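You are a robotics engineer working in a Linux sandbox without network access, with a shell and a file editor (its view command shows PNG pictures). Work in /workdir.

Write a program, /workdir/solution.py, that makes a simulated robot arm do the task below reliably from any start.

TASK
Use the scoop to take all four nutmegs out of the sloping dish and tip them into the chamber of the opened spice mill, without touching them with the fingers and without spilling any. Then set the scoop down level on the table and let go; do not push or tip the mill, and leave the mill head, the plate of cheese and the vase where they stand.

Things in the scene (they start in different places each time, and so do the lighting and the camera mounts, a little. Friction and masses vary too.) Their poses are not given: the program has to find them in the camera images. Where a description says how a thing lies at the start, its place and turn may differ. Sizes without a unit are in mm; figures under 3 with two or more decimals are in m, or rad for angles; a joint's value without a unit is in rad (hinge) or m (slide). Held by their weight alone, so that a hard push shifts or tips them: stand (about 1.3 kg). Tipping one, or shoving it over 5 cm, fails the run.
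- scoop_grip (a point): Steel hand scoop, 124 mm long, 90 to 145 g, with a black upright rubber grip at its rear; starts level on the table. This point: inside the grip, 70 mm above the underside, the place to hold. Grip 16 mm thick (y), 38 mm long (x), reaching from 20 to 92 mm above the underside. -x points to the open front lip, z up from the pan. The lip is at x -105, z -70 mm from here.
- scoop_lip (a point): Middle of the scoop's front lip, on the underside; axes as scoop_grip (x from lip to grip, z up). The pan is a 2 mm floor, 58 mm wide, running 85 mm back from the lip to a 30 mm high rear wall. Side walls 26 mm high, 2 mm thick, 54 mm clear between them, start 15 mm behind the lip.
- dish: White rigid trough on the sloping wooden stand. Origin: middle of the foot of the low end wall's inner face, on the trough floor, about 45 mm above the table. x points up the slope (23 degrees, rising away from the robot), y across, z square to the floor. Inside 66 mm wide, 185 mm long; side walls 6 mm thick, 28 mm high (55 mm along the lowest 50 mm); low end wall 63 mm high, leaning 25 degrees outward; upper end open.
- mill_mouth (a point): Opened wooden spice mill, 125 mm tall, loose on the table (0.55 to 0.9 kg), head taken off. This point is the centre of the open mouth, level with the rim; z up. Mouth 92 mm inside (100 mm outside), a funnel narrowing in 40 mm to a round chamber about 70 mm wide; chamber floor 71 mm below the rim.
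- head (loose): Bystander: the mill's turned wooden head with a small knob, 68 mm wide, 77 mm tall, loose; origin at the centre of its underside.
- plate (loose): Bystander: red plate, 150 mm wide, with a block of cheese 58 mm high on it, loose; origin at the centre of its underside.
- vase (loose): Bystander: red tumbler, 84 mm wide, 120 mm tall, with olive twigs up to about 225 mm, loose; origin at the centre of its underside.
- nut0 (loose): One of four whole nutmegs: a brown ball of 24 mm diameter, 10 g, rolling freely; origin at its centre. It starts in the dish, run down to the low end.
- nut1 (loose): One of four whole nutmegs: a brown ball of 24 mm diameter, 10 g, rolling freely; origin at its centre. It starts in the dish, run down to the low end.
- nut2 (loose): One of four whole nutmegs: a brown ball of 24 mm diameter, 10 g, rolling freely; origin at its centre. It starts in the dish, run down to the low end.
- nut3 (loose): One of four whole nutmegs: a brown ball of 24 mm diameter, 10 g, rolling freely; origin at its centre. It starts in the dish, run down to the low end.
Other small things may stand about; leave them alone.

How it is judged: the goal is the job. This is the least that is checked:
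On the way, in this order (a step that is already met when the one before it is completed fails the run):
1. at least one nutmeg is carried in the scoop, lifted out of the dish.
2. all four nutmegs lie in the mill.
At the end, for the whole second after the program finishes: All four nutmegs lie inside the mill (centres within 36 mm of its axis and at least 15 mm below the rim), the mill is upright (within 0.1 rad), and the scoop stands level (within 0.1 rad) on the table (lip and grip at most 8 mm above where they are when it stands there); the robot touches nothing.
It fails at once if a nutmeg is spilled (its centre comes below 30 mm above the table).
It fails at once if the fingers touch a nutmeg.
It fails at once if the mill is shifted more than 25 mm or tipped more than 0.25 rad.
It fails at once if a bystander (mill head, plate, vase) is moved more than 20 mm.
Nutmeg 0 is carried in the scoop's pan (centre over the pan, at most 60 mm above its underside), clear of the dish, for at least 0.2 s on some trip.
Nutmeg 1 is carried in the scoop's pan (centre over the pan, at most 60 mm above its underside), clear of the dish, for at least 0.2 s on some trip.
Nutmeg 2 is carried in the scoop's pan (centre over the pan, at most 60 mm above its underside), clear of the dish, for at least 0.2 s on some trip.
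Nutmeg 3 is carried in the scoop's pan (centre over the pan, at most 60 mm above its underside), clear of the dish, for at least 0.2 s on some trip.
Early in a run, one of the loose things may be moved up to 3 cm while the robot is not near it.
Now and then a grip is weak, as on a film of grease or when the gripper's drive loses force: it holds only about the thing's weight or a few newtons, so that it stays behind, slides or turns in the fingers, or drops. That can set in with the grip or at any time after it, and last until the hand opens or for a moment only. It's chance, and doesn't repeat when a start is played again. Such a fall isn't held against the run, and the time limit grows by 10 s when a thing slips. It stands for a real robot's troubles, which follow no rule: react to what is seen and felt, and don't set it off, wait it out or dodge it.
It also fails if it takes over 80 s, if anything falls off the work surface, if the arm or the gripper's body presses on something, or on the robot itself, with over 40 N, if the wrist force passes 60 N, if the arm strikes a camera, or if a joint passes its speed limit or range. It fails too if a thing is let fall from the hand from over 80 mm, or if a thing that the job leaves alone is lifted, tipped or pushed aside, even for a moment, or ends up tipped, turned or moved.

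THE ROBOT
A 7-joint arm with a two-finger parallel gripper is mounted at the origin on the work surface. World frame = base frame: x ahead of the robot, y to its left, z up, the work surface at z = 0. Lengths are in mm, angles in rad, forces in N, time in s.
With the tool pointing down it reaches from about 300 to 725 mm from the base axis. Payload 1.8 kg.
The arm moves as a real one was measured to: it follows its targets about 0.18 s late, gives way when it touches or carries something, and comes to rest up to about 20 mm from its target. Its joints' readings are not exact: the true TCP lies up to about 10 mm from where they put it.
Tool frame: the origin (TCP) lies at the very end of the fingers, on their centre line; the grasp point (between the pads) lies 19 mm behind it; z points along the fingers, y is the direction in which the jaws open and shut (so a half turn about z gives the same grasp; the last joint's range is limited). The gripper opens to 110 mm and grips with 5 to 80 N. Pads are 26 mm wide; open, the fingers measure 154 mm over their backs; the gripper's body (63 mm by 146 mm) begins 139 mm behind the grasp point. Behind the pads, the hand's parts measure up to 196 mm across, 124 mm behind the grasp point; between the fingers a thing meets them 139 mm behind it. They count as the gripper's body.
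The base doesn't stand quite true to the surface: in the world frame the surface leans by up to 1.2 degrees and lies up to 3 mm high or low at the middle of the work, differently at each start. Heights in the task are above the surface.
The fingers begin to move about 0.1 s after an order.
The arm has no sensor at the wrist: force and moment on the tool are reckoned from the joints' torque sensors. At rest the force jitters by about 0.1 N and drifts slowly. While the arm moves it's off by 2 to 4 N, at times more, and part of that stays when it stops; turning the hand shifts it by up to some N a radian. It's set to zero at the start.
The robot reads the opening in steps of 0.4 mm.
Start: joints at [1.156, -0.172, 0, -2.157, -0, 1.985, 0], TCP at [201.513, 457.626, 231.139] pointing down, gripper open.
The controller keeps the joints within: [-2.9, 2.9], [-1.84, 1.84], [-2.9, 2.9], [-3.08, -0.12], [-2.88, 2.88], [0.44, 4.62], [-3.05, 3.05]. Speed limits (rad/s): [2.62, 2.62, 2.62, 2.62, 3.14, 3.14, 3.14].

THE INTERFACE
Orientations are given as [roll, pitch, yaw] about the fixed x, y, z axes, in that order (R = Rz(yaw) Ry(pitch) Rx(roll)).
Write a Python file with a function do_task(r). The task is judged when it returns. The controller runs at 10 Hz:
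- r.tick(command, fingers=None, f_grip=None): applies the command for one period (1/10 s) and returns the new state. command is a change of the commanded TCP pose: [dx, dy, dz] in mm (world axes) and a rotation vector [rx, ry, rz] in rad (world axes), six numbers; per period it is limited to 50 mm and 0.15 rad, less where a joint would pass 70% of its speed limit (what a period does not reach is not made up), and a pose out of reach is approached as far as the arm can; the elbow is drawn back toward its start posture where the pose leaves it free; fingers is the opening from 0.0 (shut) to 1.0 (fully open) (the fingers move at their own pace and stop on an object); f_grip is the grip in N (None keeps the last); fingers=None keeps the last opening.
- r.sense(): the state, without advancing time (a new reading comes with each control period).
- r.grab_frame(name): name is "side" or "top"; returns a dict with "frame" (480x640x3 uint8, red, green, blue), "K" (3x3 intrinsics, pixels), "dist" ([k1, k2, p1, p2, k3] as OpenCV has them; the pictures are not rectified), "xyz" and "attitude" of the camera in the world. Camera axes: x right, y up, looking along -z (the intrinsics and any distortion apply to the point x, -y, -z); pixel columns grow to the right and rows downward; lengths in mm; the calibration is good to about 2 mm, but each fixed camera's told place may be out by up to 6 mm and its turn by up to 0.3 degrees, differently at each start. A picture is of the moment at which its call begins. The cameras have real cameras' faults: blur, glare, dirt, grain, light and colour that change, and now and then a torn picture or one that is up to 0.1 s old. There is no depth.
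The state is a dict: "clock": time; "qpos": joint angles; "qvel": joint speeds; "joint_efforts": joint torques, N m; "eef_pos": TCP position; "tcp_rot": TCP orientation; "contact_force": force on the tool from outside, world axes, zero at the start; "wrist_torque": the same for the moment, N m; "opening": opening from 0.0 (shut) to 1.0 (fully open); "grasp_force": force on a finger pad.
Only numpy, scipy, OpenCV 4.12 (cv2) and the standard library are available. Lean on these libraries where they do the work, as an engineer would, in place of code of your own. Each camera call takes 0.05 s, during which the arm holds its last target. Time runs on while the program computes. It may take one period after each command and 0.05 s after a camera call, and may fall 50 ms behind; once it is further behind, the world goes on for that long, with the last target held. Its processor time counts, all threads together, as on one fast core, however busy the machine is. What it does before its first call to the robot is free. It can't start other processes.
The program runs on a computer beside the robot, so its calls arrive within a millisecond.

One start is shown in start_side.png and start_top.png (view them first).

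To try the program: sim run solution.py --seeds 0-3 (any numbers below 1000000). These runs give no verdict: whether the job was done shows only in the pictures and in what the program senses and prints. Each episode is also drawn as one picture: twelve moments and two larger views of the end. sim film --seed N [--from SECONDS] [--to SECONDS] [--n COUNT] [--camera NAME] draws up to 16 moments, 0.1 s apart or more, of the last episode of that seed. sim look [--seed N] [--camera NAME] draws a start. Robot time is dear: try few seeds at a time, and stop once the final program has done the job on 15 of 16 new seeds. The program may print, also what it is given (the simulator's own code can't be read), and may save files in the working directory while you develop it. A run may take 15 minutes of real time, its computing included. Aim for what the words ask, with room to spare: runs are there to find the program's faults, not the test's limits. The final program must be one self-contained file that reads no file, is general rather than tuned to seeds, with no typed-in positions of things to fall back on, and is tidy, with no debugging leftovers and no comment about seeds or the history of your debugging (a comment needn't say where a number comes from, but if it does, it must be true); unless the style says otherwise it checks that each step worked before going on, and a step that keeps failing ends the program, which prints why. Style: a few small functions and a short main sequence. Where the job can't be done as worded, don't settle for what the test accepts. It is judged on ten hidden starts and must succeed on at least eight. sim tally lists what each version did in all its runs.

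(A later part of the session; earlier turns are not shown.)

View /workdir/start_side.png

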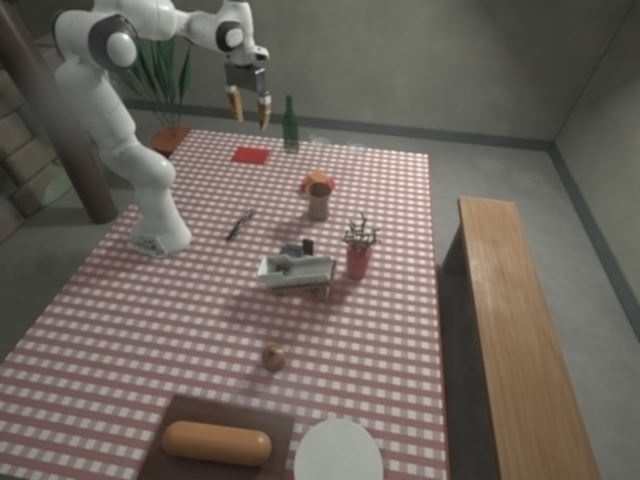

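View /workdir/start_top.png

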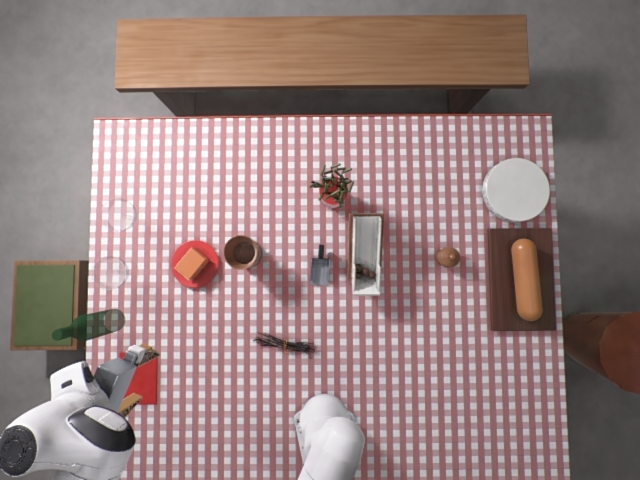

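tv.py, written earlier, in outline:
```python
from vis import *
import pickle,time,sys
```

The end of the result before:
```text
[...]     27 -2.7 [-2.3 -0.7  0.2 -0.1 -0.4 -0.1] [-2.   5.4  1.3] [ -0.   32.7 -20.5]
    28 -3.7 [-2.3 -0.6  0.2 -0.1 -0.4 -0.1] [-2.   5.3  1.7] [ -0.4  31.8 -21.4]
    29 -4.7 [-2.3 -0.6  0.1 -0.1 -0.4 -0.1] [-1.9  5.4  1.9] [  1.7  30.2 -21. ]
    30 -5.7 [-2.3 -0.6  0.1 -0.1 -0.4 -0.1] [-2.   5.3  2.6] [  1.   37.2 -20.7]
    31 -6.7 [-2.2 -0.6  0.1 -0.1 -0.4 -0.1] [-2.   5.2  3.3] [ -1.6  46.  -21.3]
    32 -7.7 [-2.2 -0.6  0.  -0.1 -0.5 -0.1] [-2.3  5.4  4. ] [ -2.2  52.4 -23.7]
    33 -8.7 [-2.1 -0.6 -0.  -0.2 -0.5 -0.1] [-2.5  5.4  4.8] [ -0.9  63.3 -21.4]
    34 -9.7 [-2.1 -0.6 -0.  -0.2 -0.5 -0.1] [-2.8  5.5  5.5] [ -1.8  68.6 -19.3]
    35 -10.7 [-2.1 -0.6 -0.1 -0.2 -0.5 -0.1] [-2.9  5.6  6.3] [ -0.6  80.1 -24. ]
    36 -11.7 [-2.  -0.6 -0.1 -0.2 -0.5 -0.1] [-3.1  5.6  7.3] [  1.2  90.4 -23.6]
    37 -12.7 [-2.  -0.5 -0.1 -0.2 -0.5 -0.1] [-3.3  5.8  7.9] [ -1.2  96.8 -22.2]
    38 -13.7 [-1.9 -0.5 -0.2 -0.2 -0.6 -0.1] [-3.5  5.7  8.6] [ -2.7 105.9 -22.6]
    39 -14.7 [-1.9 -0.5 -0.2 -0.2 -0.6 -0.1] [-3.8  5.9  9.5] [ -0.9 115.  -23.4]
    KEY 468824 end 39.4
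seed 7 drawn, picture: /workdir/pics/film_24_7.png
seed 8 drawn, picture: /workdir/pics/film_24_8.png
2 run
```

```bash
cd /workdir; cat > snaps.py <<'E'
from tv import *
for s in sys.argv[1:]:
    d=pickle.load(open(f'data/r{s}.pkl','rb')); rows=[[],[]]
    for n in d['notes'][1:]:
        for j in (0,1):
            f=d['shots'][n[1]+2*j][2]; v=View([f]); c=(v.project(apply(n[3],(60,0,30)))-45).round()
            rows[j].append(cv2.warpAffine(f['frame'][...,::-1].copy(),np.c_[np.eye(2)*5,-c*5],(450,450),flags=cv2.INTER_CUBIC))
    cv2.imwrite(f'pics/z{s}.png',np.vstack([np.hstack(r[i:i+4]) for i in (0,4) for r in rows]))
E
python3 snaps.py 7 8 2>/dev/null
```

View /workdir/pics/z7.png

View /workdir/pics/z8.png

View /workdir/pics/film_24_8.png

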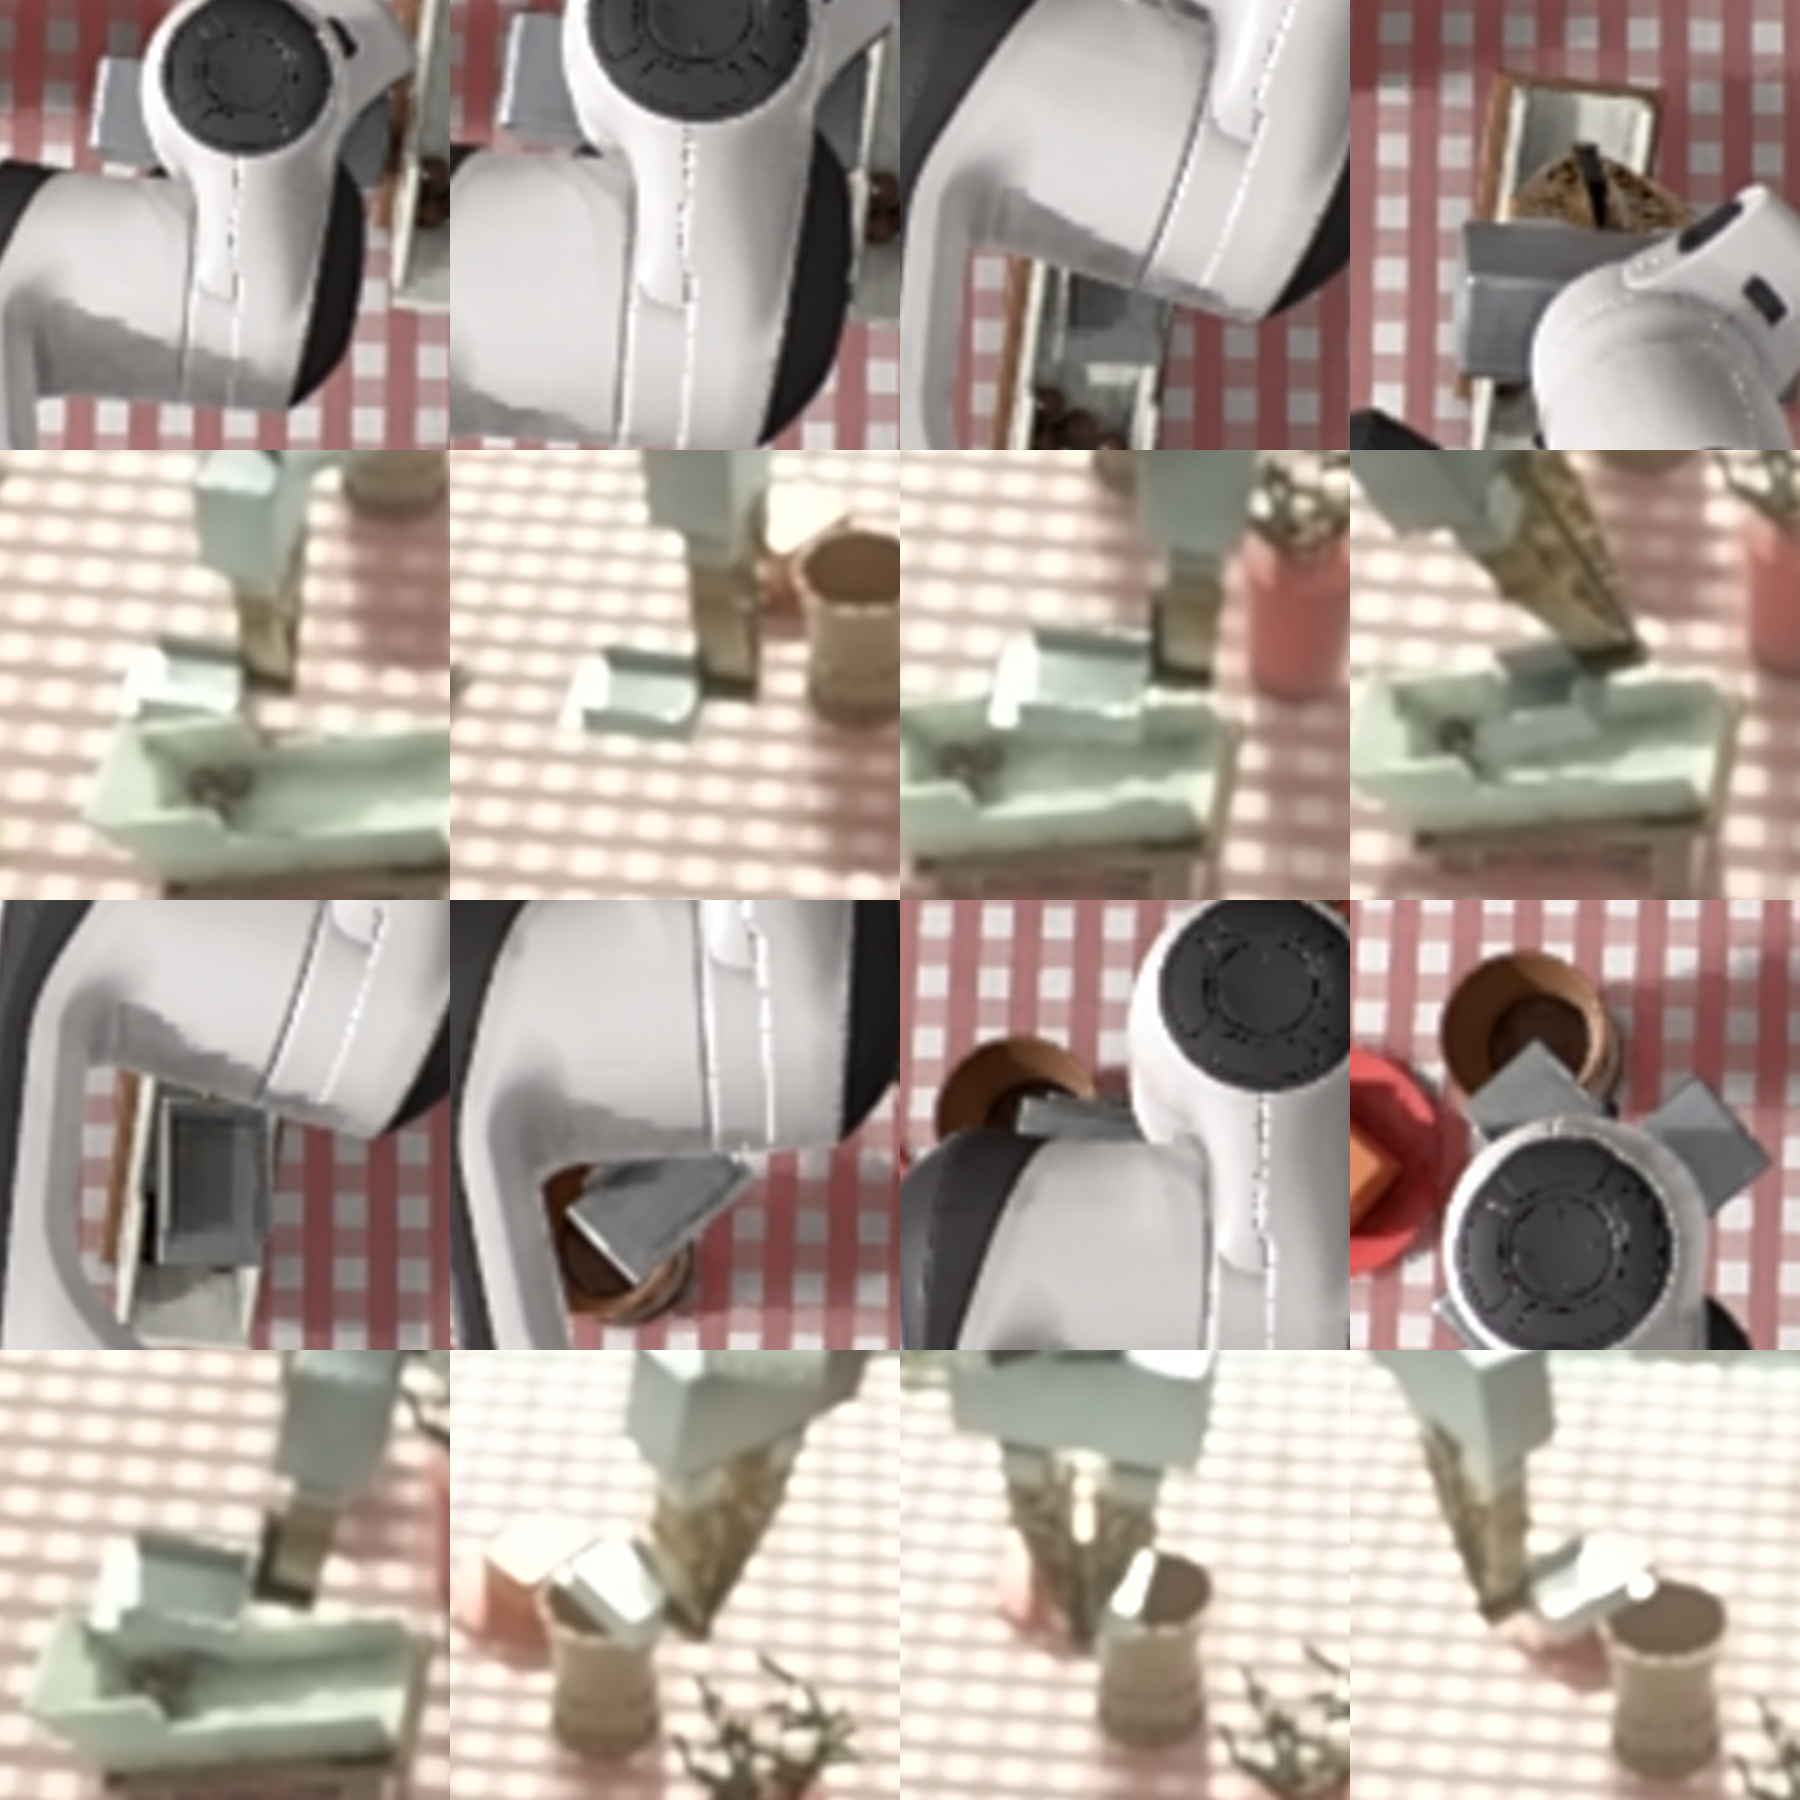

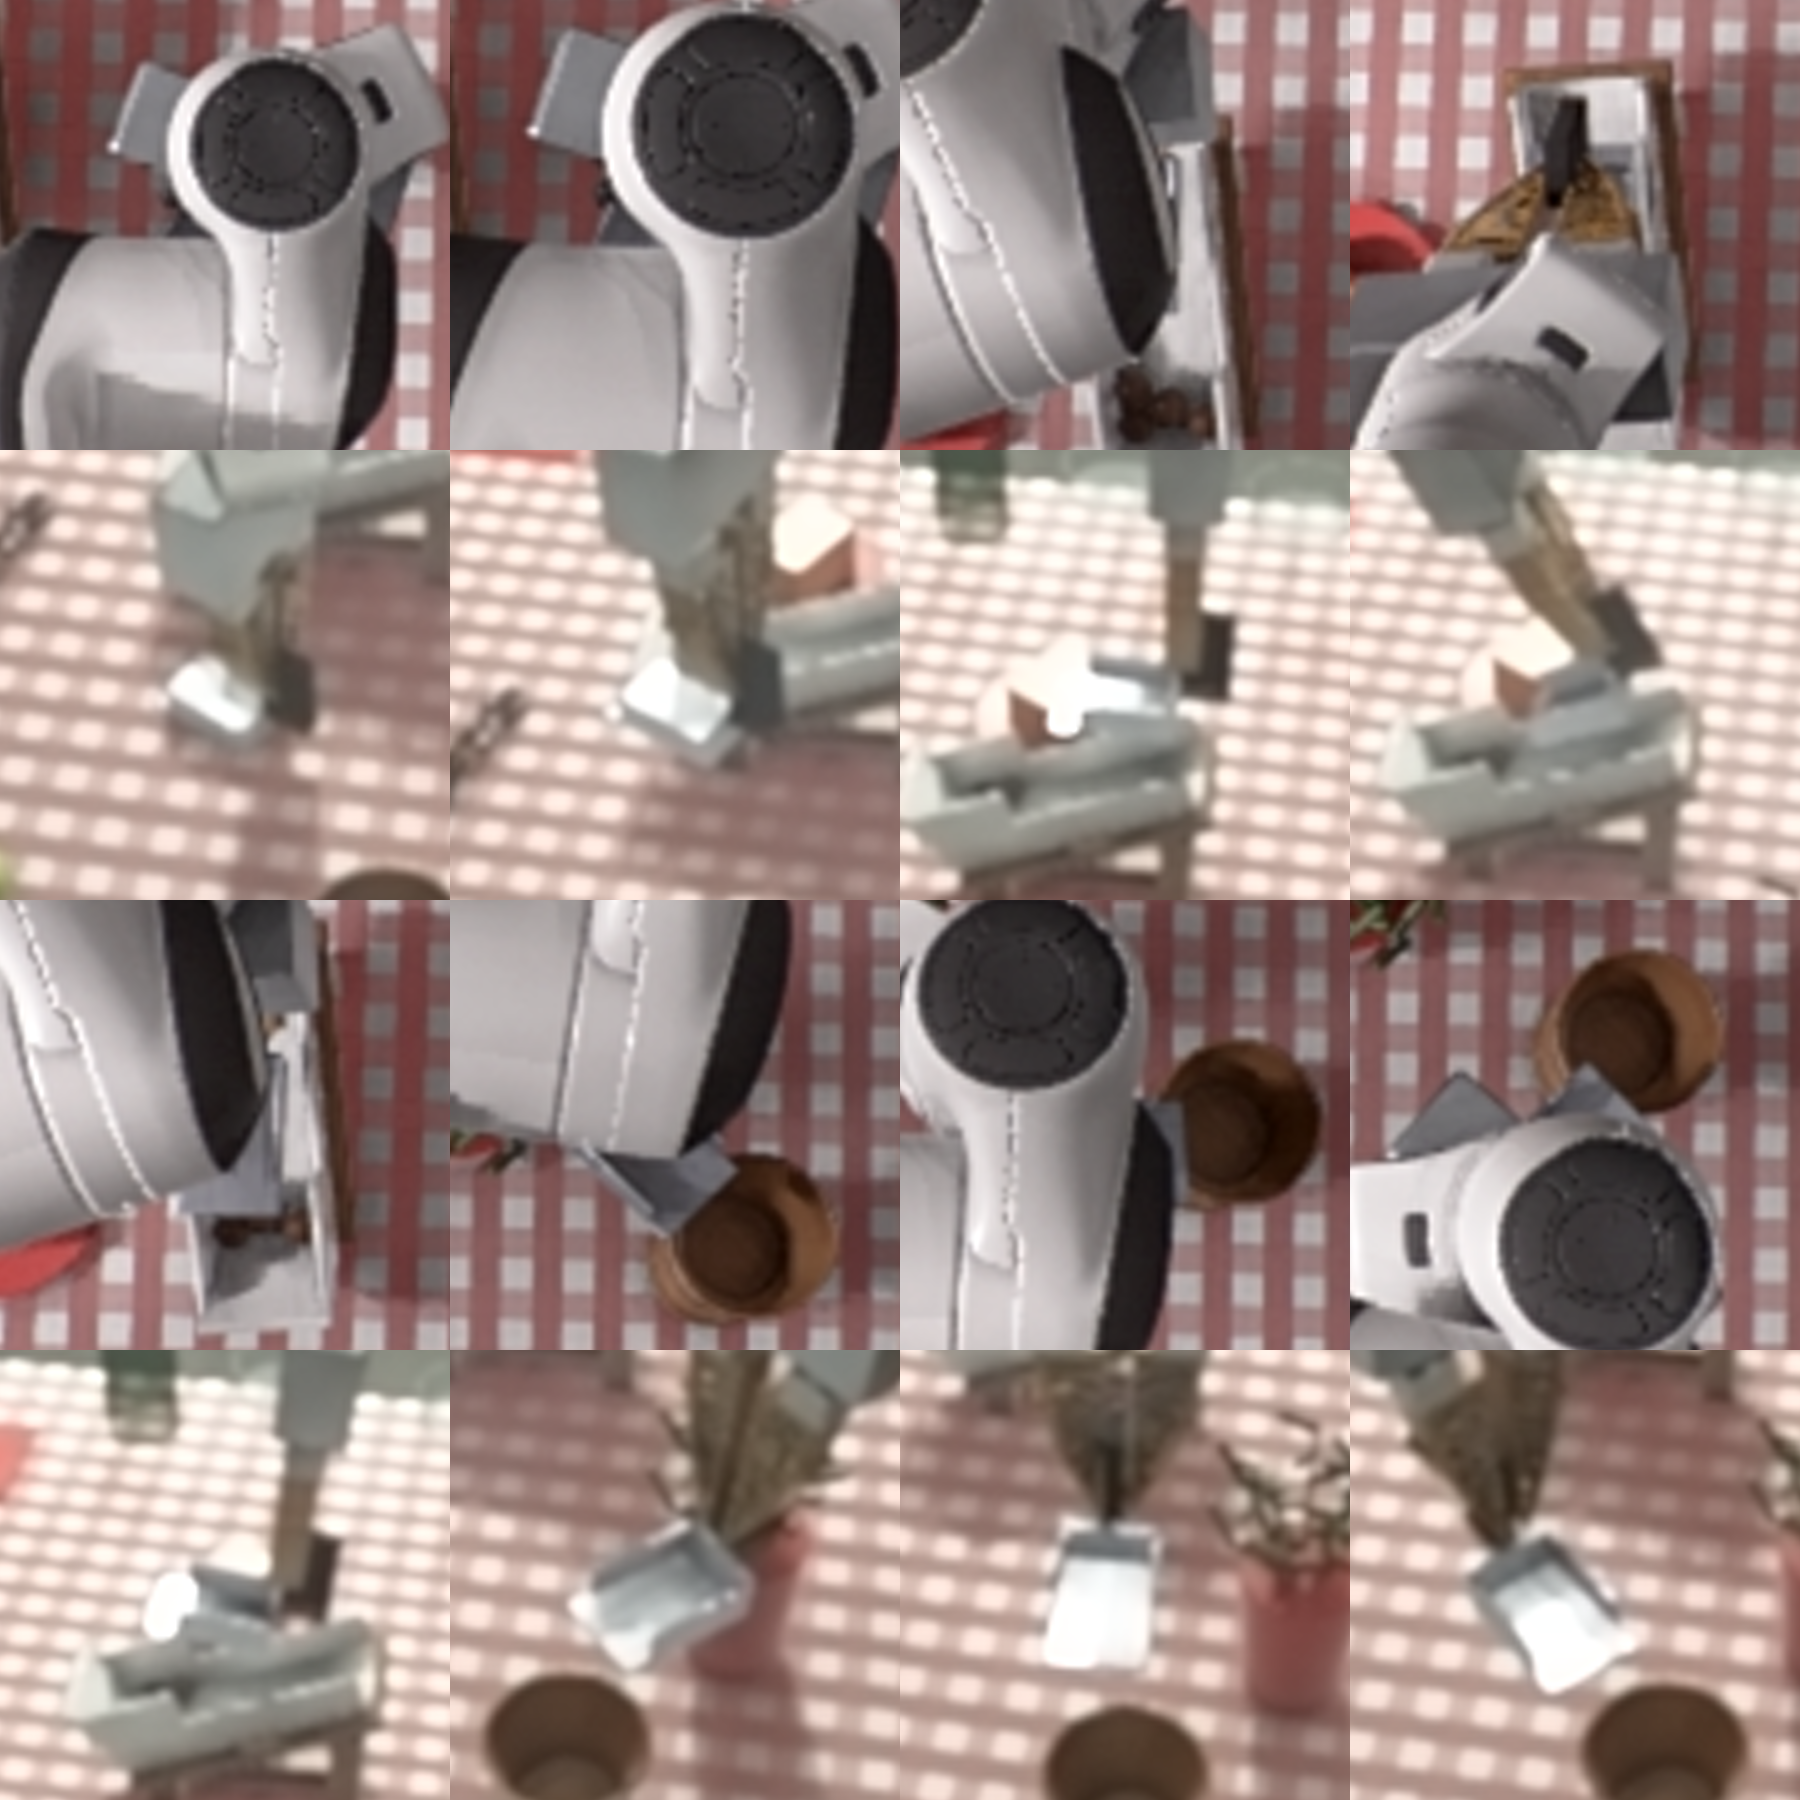

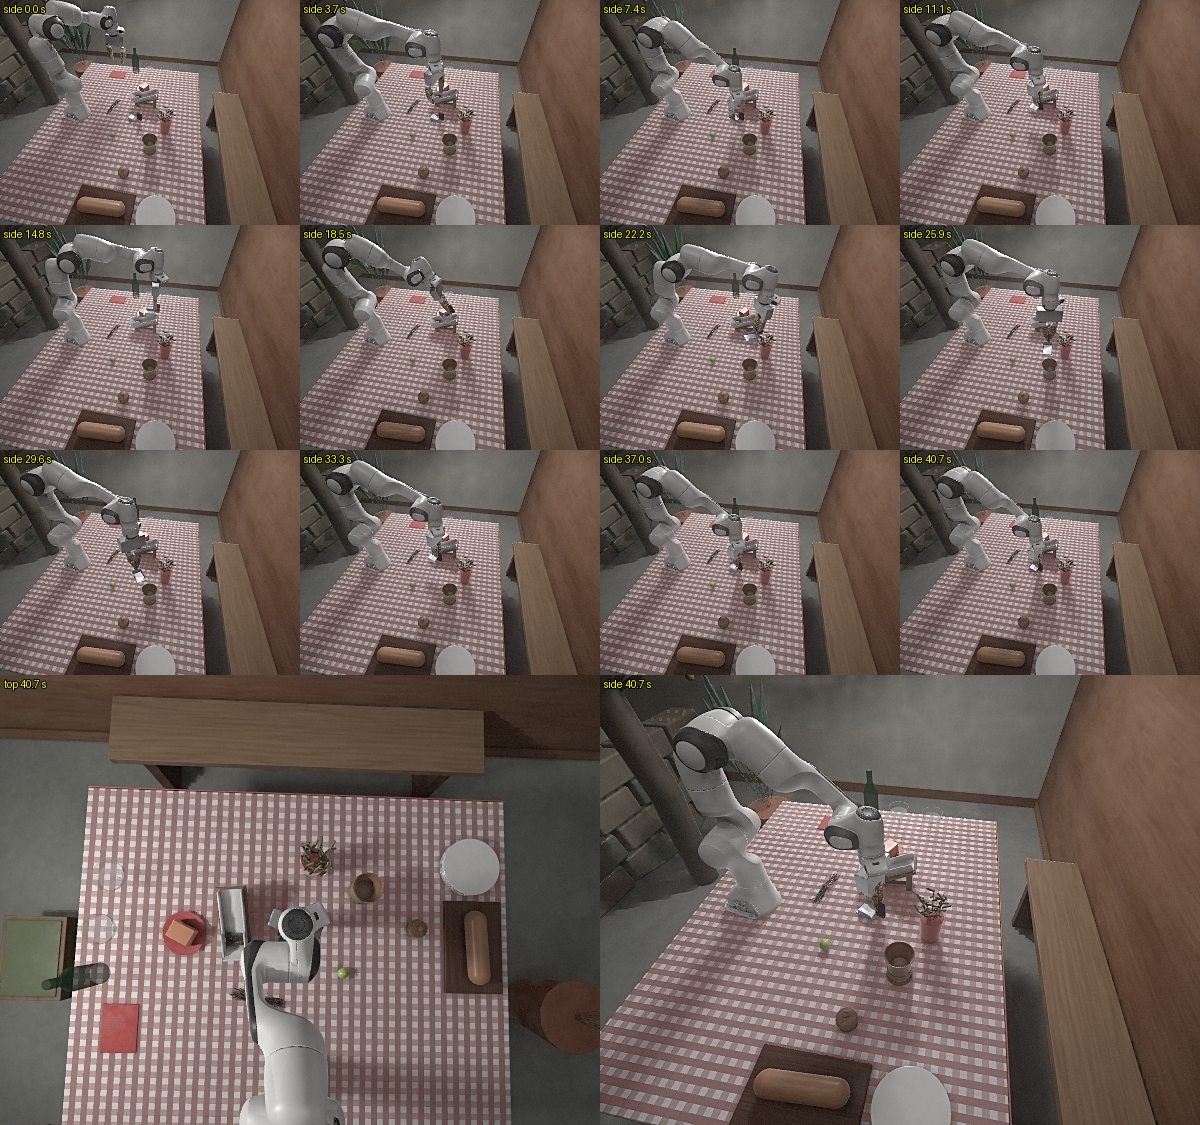

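```bash
cd /workdir; sim film --seed 8 --from 0 --to 6 --n 8 --camera top; cat > z2.py <<'E'
from tv import *
def tcp(st):
    T=np.eye(4);T[:3,:3]=Rot.from_euler('xyz',st['tcp_rot']).as_matrix();T[:3,3]=st['eef_pos'];return T
def hull(a,b): return [a[::-1],b]+[[a[i-1],a[i],b[i],b[i-1]] for i in range(4)]
def rect(x,y0,y1,z): return [(-x,y0,z),(x,y0,z),(x,y1,z),(-x,y1,z)]
F=[(WOOD,hull(rect(15,7,50,-125),rect(13,7,11,0))),(WOOD,hull(rect(15,-50,-7,-125),rect(13,-11,-7,0))),(STEEL,box(-31,31,-73,73,-220,-158))]
if __name__=='__main__':
  rows=[]
  for s in (7,8):
    d=pickle.load(open(f'data/r{s}.pkl','rb')); row=[]
    for n,j in ((4,0),(4,2),(3,2),(7,2)):
        _,st,f=d['shots'][d['notes'][n][1]+j]; v=View([f]); row.append(overlay(v,f['frame'],F,tcp(st),100,5)); print(st['qpos'])
    rows.append(np.hstack(row))
    row=[]
    for n,j in ((4,0),(4,2),(3,2),(7,2)):
        _,st,f=d['shots'][d['notes'][n][1]+j]; v=View([f]); c=(v.project(apply(tcp(st),(0,0,-70)))-35).round()
        row.append(cv2.warpAffine(f['frame'][...,::-1].copy(),np.c_[np.eye(2)*7.1,-c*7.1],(500,500),flags=cv2.INTER_CUBIC))
    rows.append(np.hstack(row))
  cv2.imwrite('pics/z.png',np.vstack(rows))
E
python3 z2.py 2>/dev/null; ls -t pics | head -3
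```

View /workdir/pics/z.png

```text
picture: /workdir/pics/part_0_8.png
[-0.2 -0.2 -0.  -2.4  0.2  2.7 -0.4]
[-0.2 -0.2 -0.  -2.4  0.2  2.7 -0.4]
[-0.2  0.3 -0.1 -1.6  0.   1.9 -0.2]
[ 0.1 -0.   0.  -2.   0.1  2.   1.7]
[ 0.3 -0.3  0.1 -2.5 -0.3  2.7  0.6]
[ 0.3 -0.3  0.1 -2.5 -0.3  2.7  0.6]
[ 0.3  0.2  0.1 -1.8 -0.   1.9  0.3]
[-0.1  0.1 -0.  -1.9 -0.1  2.  -1.8]
z.png
part_0_8.png
z8.png
```

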